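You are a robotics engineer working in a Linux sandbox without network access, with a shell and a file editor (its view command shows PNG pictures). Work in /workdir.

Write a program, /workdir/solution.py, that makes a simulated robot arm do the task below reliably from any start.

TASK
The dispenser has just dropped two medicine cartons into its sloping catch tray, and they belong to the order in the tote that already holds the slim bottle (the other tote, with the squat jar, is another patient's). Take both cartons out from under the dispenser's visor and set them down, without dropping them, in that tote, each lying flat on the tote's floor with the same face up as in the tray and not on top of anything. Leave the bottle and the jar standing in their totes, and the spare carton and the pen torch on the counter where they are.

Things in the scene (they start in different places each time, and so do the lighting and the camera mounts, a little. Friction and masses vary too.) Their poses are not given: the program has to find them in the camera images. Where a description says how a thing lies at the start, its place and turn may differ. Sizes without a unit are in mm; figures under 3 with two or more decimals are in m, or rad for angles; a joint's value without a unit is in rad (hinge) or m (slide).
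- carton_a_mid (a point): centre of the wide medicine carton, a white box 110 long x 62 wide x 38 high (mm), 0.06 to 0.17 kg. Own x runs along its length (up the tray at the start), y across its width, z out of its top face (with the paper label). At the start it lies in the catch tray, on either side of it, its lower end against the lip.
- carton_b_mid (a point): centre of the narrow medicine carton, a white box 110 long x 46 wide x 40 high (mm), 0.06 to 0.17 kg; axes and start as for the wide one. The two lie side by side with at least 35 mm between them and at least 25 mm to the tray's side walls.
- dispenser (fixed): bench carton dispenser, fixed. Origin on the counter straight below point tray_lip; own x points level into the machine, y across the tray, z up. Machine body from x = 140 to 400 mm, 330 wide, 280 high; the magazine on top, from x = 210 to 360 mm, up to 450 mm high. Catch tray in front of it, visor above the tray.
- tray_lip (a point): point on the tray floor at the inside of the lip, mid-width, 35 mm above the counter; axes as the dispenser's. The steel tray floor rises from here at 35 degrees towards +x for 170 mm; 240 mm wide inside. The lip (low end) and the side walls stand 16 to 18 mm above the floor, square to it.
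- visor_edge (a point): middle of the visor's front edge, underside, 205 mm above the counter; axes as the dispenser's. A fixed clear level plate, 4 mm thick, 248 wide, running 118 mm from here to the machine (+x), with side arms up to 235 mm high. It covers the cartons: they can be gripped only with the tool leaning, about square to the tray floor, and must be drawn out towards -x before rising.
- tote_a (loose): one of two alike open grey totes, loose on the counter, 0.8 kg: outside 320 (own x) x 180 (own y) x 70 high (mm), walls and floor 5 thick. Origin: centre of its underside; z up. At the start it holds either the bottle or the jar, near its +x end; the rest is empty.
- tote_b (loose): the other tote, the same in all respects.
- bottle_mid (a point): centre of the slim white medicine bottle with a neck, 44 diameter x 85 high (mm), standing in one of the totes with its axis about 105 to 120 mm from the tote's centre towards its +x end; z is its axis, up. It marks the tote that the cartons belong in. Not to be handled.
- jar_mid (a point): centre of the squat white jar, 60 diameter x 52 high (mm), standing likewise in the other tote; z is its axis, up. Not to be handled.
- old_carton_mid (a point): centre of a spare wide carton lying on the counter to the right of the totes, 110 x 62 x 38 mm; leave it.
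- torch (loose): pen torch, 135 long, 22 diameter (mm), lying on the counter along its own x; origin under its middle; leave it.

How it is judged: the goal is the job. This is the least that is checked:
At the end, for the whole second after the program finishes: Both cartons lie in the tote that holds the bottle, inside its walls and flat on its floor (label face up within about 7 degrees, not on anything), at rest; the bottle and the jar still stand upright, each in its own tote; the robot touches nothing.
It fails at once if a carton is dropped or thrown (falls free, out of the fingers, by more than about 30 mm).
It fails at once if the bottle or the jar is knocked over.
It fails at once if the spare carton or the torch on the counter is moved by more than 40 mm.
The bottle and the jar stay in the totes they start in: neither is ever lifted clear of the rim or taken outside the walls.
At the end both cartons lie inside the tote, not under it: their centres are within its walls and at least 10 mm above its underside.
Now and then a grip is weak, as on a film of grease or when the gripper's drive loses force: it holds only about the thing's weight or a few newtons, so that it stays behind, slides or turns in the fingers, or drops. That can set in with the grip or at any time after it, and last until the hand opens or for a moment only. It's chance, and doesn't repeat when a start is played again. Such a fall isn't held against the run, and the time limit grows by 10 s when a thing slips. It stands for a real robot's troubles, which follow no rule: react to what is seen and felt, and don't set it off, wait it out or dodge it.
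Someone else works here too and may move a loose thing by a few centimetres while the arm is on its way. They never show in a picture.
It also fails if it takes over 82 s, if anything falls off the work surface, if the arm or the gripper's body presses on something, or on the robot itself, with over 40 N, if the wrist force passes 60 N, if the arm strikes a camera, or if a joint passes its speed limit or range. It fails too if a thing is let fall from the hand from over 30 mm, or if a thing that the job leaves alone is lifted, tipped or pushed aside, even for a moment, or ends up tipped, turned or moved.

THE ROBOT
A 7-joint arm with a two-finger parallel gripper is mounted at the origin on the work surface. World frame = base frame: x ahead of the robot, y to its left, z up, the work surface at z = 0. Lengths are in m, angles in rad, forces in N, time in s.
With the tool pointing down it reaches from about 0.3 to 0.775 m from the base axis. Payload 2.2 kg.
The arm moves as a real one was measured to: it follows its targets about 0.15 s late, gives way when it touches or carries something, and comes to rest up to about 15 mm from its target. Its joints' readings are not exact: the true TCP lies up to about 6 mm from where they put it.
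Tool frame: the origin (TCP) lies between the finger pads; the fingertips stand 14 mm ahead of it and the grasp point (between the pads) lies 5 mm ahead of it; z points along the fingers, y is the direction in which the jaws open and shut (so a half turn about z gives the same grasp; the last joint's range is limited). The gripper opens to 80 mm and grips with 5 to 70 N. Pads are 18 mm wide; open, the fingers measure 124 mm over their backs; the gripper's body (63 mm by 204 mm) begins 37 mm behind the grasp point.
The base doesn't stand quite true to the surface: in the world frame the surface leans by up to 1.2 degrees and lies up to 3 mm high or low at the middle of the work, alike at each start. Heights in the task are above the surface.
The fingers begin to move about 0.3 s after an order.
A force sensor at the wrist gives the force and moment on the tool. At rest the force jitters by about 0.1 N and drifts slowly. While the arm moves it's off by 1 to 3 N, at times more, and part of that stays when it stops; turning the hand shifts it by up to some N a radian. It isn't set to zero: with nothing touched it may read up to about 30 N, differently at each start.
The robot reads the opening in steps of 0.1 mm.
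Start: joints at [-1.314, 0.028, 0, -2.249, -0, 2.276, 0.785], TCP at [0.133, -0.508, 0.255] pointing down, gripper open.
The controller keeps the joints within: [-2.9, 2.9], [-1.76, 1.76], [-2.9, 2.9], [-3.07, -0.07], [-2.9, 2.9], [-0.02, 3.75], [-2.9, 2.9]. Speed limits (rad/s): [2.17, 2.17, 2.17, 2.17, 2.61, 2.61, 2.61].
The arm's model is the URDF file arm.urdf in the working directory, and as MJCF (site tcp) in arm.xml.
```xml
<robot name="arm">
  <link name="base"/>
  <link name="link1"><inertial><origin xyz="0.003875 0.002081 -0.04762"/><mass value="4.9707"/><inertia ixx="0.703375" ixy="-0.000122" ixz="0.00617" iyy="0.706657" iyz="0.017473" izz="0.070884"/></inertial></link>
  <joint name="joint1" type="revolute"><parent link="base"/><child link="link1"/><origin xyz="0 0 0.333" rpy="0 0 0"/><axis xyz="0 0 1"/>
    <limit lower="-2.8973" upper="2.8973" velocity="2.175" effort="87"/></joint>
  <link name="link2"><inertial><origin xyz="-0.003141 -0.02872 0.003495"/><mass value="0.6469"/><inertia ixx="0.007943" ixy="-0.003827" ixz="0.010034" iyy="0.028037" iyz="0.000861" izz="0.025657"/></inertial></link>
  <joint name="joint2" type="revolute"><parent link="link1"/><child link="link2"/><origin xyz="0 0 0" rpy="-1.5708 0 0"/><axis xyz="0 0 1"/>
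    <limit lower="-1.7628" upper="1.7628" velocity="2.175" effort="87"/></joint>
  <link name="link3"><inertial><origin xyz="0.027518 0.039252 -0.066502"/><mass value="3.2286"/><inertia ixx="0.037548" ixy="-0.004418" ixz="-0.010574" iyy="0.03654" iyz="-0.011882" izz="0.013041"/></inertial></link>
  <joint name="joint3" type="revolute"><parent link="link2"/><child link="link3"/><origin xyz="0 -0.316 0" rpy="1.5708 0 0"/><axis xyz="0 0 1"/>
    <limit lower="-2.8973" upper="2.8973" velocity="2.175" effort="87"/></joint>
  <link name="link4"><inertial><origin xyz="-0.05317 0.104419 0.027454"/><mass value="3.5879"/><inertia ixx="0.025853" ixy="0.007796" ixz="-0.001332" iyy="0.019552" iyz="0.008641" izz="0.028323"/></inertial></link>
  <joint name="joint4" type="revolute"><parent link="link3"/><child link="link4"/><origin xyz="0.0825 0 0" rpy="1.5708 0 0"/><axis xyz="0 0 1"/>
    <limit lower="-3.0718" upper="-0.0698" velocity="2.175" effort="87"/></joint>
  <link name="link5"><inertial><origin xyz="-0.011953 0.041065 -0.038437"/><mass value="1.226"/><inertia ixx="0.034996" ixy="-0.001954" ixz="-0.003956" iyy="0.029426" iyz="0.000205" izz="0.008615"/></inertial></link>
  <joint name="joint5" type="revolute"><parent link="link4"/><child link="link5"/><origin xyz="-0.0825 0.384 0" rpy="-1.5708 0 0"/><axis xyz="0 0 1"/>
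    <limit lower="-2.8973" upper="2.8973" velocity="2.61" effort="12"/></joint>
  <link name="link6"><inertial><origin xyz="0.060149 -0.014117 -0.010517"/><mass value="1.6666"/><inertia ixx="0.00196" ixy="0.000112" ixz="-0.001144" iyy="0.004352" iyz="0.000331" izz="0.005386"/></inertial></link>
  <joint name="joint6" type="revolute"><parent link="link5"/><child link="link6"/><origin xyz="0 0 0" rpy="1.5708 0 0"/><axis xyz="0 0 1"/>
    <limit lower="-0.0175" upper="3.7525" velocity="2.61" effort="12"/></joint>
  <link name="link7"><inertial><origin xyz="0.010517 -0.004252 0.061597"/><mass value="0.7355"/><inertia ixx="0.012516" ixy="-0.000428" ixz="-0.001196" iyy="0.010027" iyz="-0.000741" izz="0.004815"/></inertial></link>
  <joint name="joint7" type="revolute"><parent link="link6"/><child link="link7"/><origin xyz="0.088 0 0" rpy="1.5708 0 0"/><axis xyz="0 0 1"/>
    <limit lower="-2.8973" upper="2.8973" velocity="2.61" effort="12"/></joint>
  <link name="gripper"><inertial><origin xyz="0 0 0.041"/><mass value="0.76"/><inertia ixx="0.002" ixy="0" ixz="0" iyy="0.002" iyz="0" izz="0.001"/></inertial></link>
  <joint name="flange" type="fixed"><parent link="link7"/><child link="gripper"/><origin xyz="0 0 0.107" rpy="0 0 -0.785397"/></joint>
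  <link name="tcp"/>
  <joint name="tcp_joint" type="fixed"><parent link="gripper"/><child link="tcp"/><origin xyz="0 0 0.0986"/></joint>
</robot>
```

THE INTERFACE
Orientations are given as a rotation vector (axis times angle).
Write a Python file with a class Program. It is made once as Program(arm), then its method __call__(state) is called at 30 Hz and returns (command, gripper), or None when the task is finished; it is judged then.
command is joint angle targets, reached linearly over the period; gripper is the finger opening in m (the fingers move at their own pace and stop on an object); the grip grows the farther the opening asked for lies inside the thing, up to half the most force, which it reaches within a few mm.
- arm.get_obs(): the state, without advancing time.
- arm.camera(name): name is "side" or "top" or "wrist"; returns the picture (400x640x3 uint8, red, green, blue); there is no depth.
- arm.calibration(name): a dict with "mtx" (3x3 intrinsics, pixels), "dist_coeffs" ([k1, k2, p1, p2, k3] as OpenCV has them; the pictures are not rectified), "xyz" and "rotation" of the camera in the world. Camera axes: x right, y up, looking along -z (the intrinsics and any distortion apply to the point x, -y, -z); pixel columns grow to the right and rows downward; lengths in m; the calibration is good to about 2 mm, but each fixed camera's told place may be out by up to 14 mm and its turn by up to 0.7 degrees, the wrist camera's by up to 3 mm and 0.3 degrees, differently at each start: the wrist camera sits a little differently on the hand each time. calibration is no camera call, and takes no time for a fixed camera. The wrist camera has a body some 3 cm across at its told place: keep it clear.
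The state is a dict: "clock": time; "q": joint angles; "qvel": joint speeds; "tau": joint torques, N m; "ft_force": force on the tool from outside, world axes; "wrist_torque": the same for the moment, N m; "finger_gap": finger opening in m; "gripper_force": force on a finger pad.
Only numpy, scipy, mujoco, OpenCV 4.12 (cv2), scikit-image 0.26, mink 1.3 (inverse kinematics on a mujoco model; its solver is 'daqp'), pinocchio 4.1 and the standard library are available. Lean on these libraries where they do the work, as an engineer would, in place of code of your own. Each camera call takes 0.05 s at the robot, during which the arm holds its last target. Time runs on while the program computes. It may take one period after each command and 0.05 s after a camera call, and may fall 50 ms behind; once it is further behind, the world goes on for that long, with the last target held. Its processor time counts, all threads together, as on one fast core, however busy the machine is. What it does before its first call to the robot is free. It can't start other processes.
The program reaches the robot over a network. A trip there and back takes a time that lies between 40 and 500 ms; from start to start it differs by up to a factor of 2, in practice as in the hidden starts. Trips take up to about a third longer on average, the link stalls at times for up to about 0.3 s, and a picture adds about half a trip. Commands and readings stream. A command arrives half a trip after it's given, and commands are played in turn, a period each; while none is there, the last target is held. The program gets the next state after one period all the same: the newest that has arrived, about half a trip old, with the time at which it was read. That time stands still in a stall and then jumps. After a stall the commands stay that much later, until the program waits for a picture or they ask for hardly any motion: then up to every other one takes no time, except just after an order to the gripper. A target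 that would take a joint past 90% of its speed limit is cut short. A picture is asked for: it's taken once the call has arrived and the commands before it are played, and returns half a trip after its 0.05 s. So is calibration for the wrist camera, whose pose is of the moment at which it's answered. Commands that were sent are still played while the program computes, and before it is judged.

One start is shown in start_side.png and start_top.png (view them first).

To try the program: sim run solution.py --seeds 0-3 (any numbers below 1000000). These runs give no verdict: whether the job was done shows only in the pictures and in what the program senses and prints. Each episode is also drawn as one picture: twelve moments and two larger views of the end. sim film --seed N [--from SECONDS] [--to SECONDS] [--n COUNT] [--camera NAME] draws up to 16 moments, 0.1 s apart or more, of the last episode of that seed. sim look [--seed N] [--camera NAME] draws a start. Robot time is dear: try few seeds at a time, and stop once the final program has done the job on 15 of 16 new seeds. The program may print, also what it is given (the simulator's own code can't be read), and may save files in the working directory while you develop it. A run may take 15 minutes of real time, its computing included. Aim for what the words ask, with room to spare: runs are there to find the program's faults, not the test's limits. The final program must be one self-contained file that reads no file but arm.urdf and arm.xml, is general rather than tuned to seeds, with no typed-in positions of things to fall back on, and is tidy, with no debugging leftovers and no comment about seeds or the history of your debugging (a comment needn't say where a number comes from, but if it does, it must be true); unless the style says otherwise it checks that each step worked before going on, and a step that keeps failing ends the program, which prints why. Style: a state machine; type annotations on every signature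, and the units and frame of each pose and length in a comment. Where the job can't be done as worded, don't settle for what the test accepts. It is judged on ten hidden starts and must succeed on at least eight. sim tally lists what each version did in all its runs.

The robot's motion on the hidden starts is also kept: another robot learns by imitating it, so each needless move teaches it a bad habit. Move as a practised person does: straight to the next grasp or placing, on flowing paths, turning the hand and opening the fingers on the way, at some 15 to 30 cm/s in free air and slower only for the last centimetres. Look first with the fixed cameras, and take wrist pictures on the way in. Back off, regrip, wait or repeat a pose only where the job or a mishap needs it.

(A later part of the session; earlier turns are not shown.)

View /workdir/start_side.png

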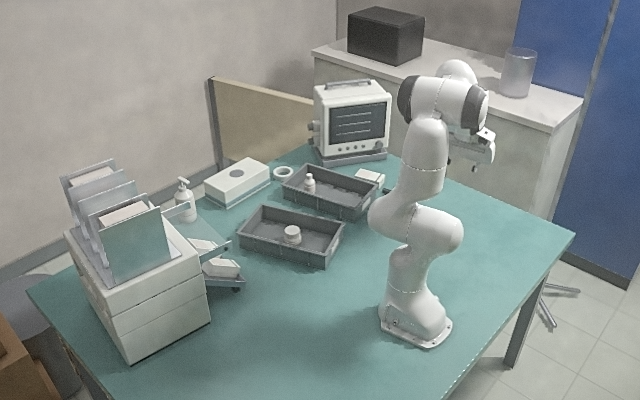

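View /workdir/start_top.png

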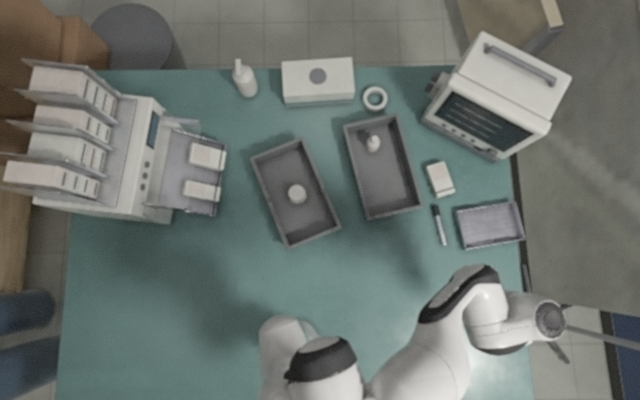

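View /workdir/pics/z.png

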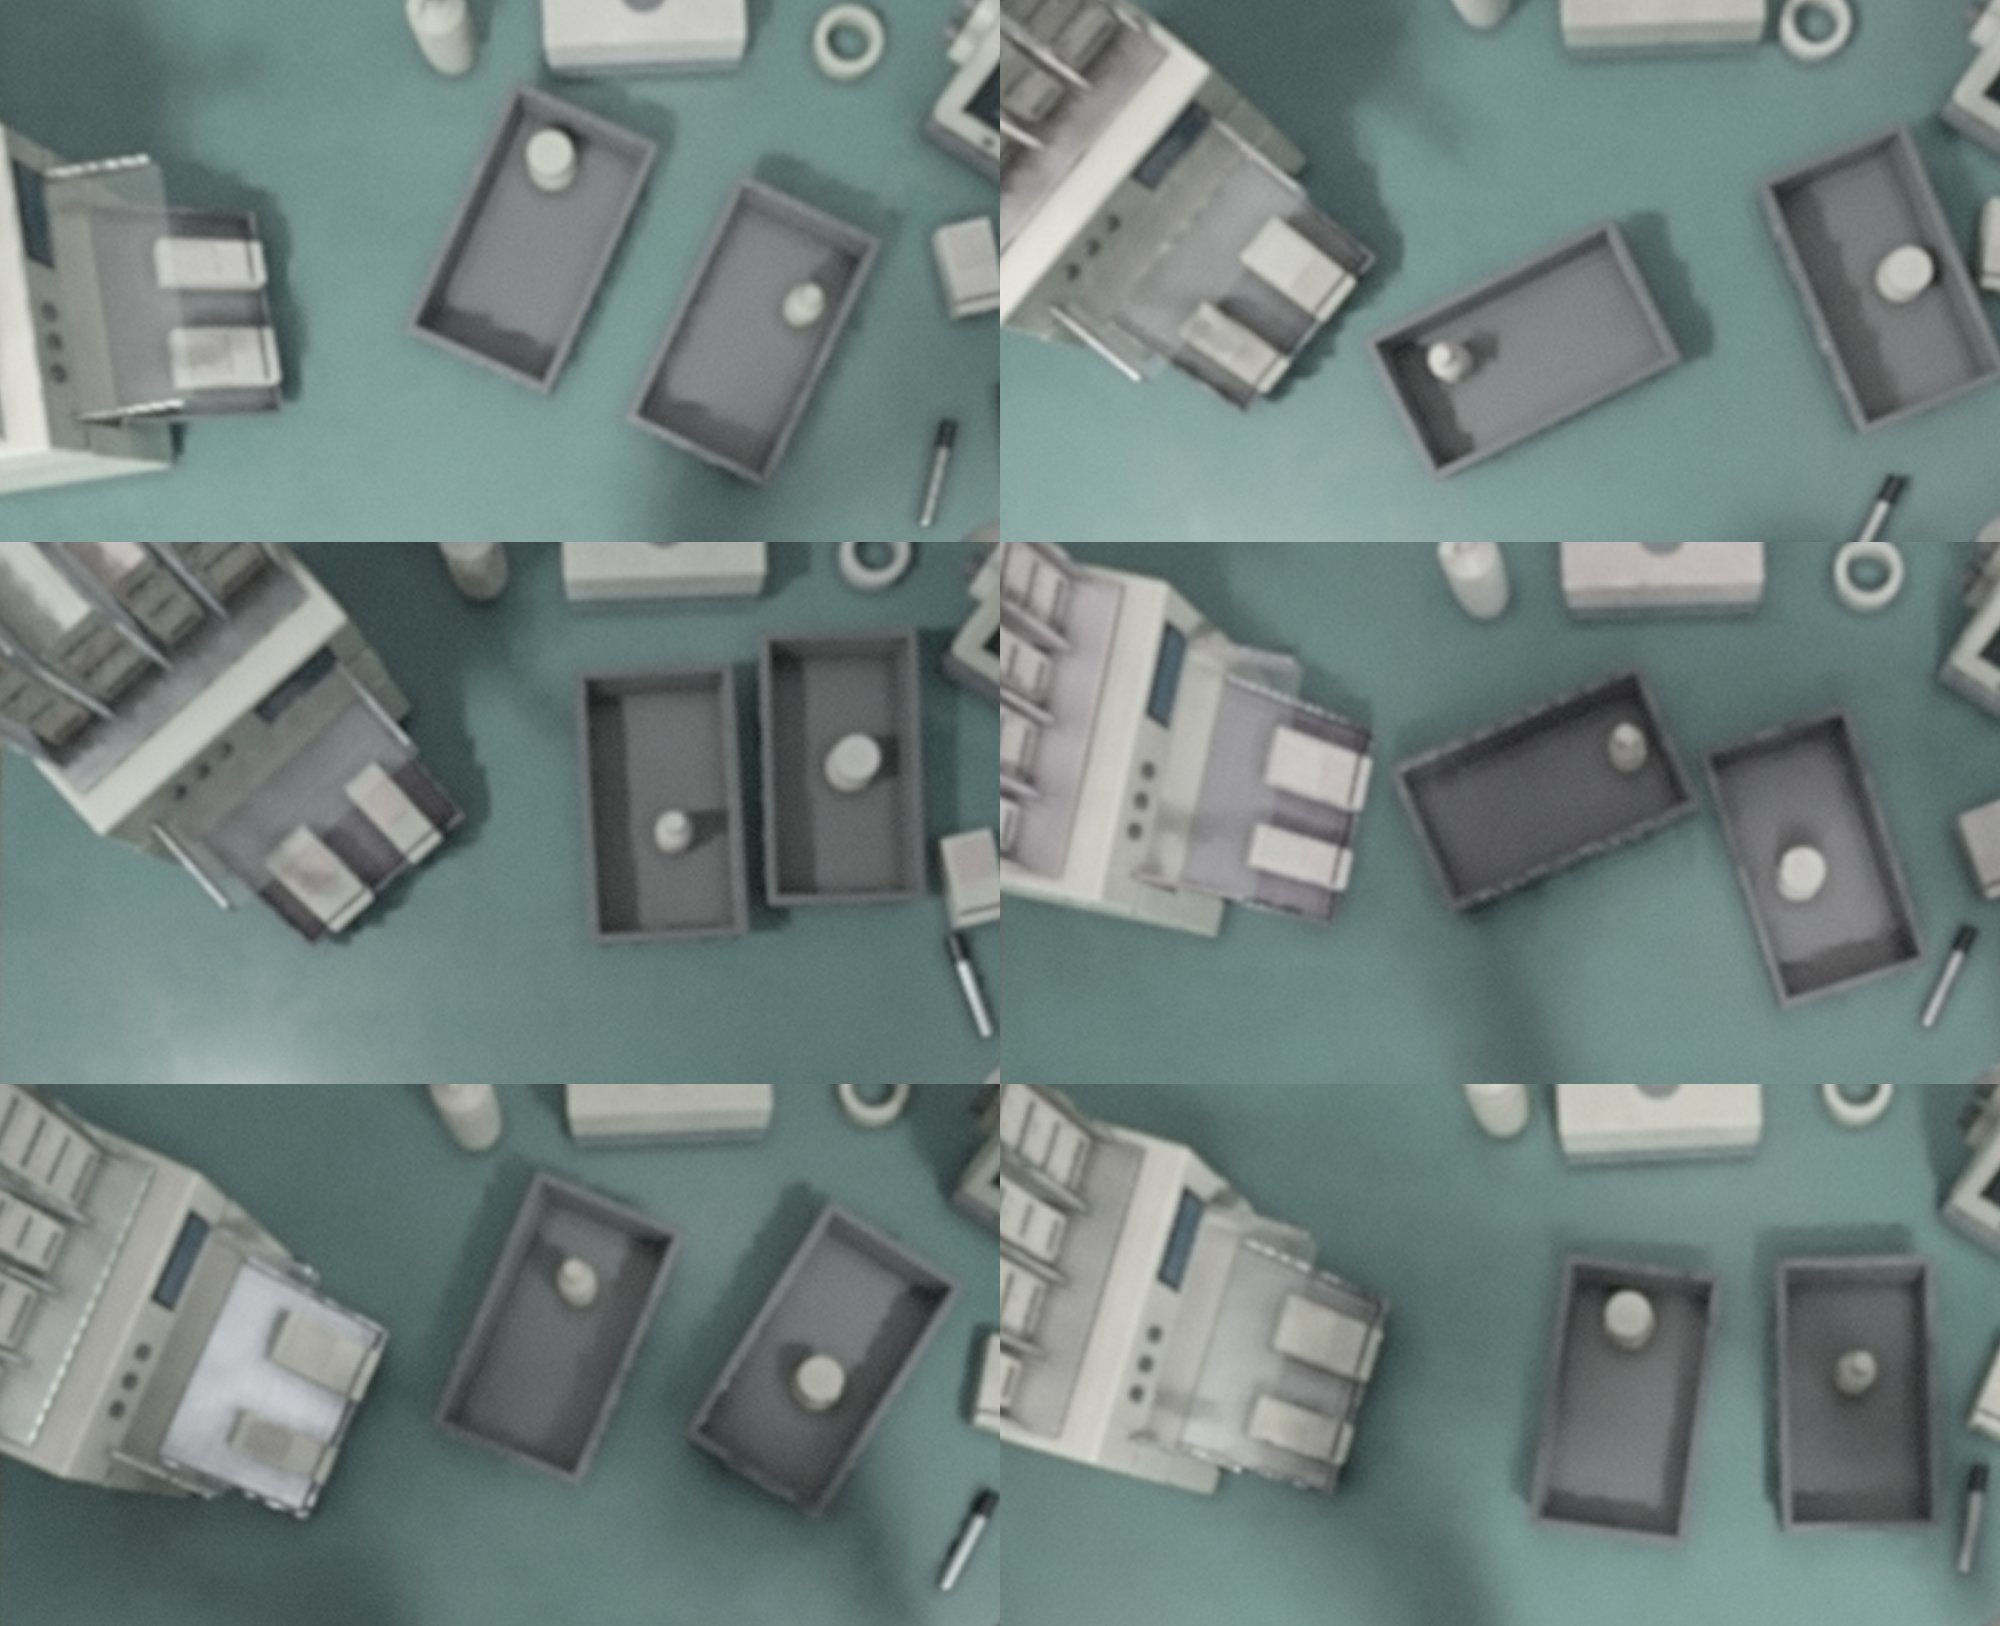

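```bash
cd /workdir; cat > dev/kin.py <<'E'
from common import *
import mujoco
from scipy.optimize import minimize
m=mujoco.MjModel.from_xml_path('arm.xml');d=mujoco.MjData(m)
def fk(q):
    d.qpos[:]=q;mujoco.mj_kinematics(m,d);return d.site_xpos[0].copy(),d.site_xmat[0].reshape(3,3).copy()
if __name__=='__main__':
  D=starts();p,Rt=fk(D[0]['st']['q']);c=D[0]['wrist_cal']
  print(Rt.T@(c['xyz']-p),'\n',Rt.T@R.from_rotvec(c['rotation']).as_matrix())
  lo,hi=m.jnt_range.T
  for (x,y,yaw) in [(.478,.382,100),(.478,.382,90),(.47,.33,80),(.5,.33,70),(.5,.33,60),(.448,.328,50),(.444,.232,35)]:
    Rd=R.from_euler('z',yaw,degrees=True).as_matrix();Rs=Rd@R.from_euler('y',-35,degrees=True).as_matrix()
    T=Rs@np.diag([-1,1,-1]);P=np.array([x,y,.035])+Rs@[.055,0,.038]
    for q7 in(2.5,-2.5):
      def con(q):
        p,r=fk(q);return np.r_[p-P,R.from_matrix(r@T.T).as_rotvec()]
      best=None
      for q3 in (-.8,0,.8):
        r=minimize(lambda q:q[2]**2+.3*q[4]**2,[.5-q3,.2,q3,-2.2,0,2.5,q7],constraints={'type':'eq','fun':con},bounds=list(zip(lo+.2,hi-.2)),method='SLSQP')
        if r.success and r.x[6]*q7>0 and (best is None or r.fun<best.fun):best=r
      print(x,y,yaw,None if best is None else best.x.round(2))
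E
python3 dev/kin.py
cat > dev/z.py <<'E'
from common import *
D=starts()
cv2.imwrite('pics/z.png',tile([cv2.resize(d['wrist'][280:,110:550,::-1],None,fx=2,fy=2,interpolation=cv2.INTER_CUBIC) for d in D],2))
E
python3 dev/z.py
```

View /workdir/pics/z.png

```text
[ 0.0799 -0.0027 -0.0787] 
 [[ 0.0006  0.9309  0.3652]
 [ 1.     -0.0001 -0.0015]
 [-0.0014  0.3652 -0.9309]]
0.478 0.382 100 [ 0.47  0.54  0.19 -2.02  1.02  2.61  1.91]
0.478 0.382 100 None
0.478 0.382 90 [ 0.48  0.54  0.21 -2.05  1.14  2.73  1.96]
0.478 0.382 90 [-0.57  1.3   1.17 -2.03 -1.27  2.63 -2.7 ]
0.47 0.33 80 [ 0.49  0.46  0.16 -2.16  1.38  2.79  1.86]
0.47 0.33 80 [-0.48  0.89  0.91 -2.22 -0.94  3.04 -2.7 ]
0.5 0.33 70 [ 0.46  0.52  0.18 -2.08  1.41  2.89  1.96]
0.5 0.33 70 [-0.29  0.78  0.74 -2.19 -0.68  3.17 -2.7 ]
0.5 0.33 60 [-0.07  0.67  0.74 -2.22  0.59  3.3   2.7 ]
0.5 0.33 60 [-0.07  0.66  0.56 -2.24 -0.39  3.31 -2.7 ]
0.448 0.328 50 [ 0.89  0.47 -0.14 -2.13  2.07  3.01  1.8 ]
0.448 0.328 50 [ 0.35  0.51  0.17 -2.4  -0.41  3.5  -2.33]
0.444 0.232 35 [ 0.95  0.4  -0.35 -2.26  2.39  2.99  1.62]
0.444 0.232 35 None
```

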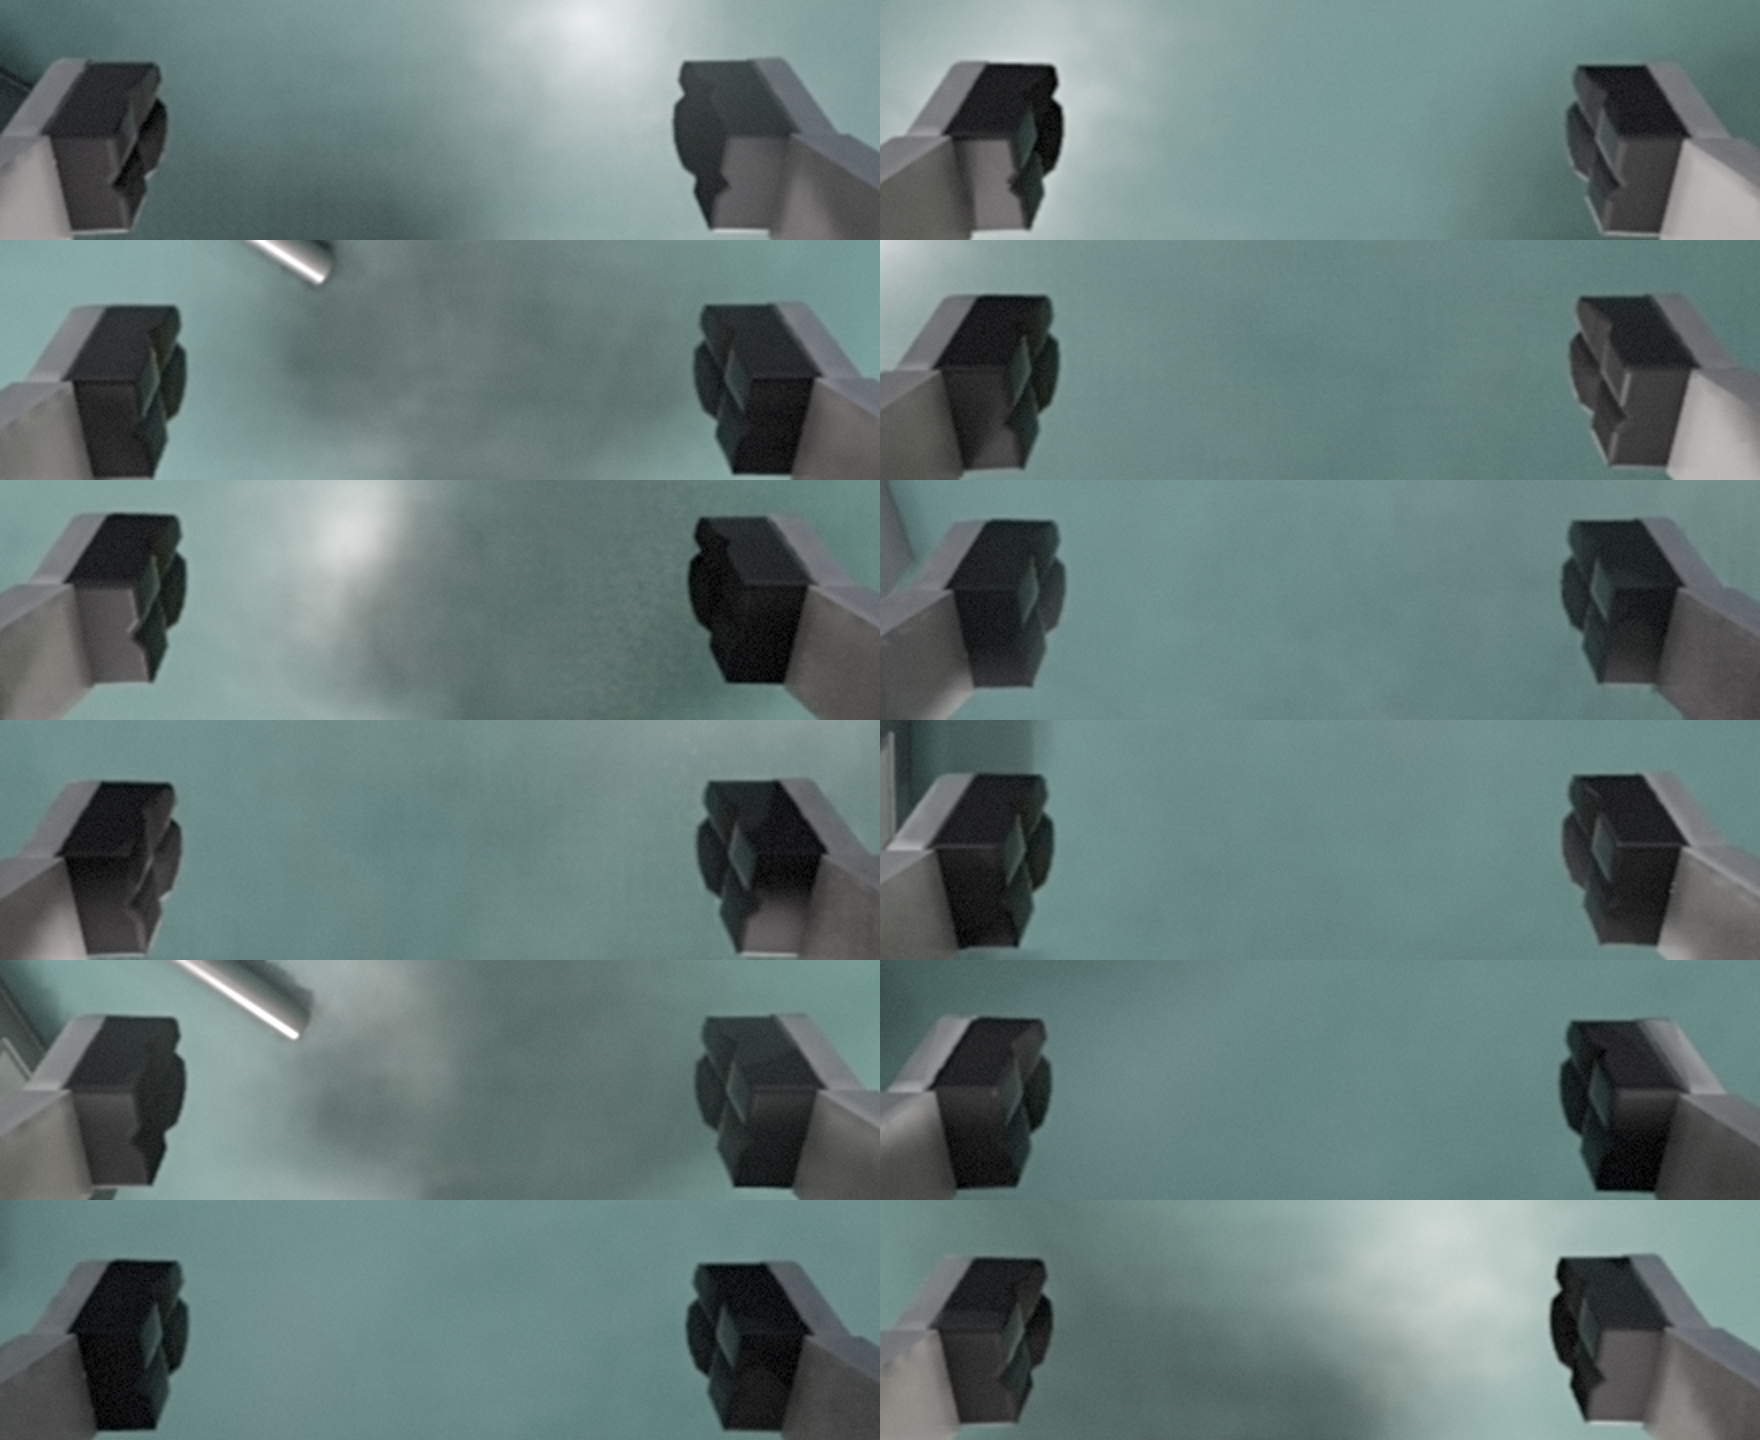

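```bash
cd /workdir; cat > dev/z.py <<'E'
from common import *
D=starts()
o=[]
for d in D:
    im=ortho(d['top'],d['top_cal'],.06,.1,.95,-.6,.9,.003).astype('f')
    im=cv2.GaussianBlur(im,(0,0),.7)
    t=(im[...,1]-im[...,0])/(im[...,1]+10)
    o.append(np.clip(t*600+60,0,255).astype('u1'))
cv2.imwrite('pics/z.png',tile(o,3))
o=[cv2.resize(D[i]['side'][130:400,0:300,::-1],None,fx=3,fy=3,interpolation=cv2.INTER_CUBIC) for i in (2,4,7,9)]
cv2.imwrite('pics/z2.png',tile(o,2))
E
python3 dev/z.py
```

View /workdir/pics/z.png

View /workdir/pics/z2.png

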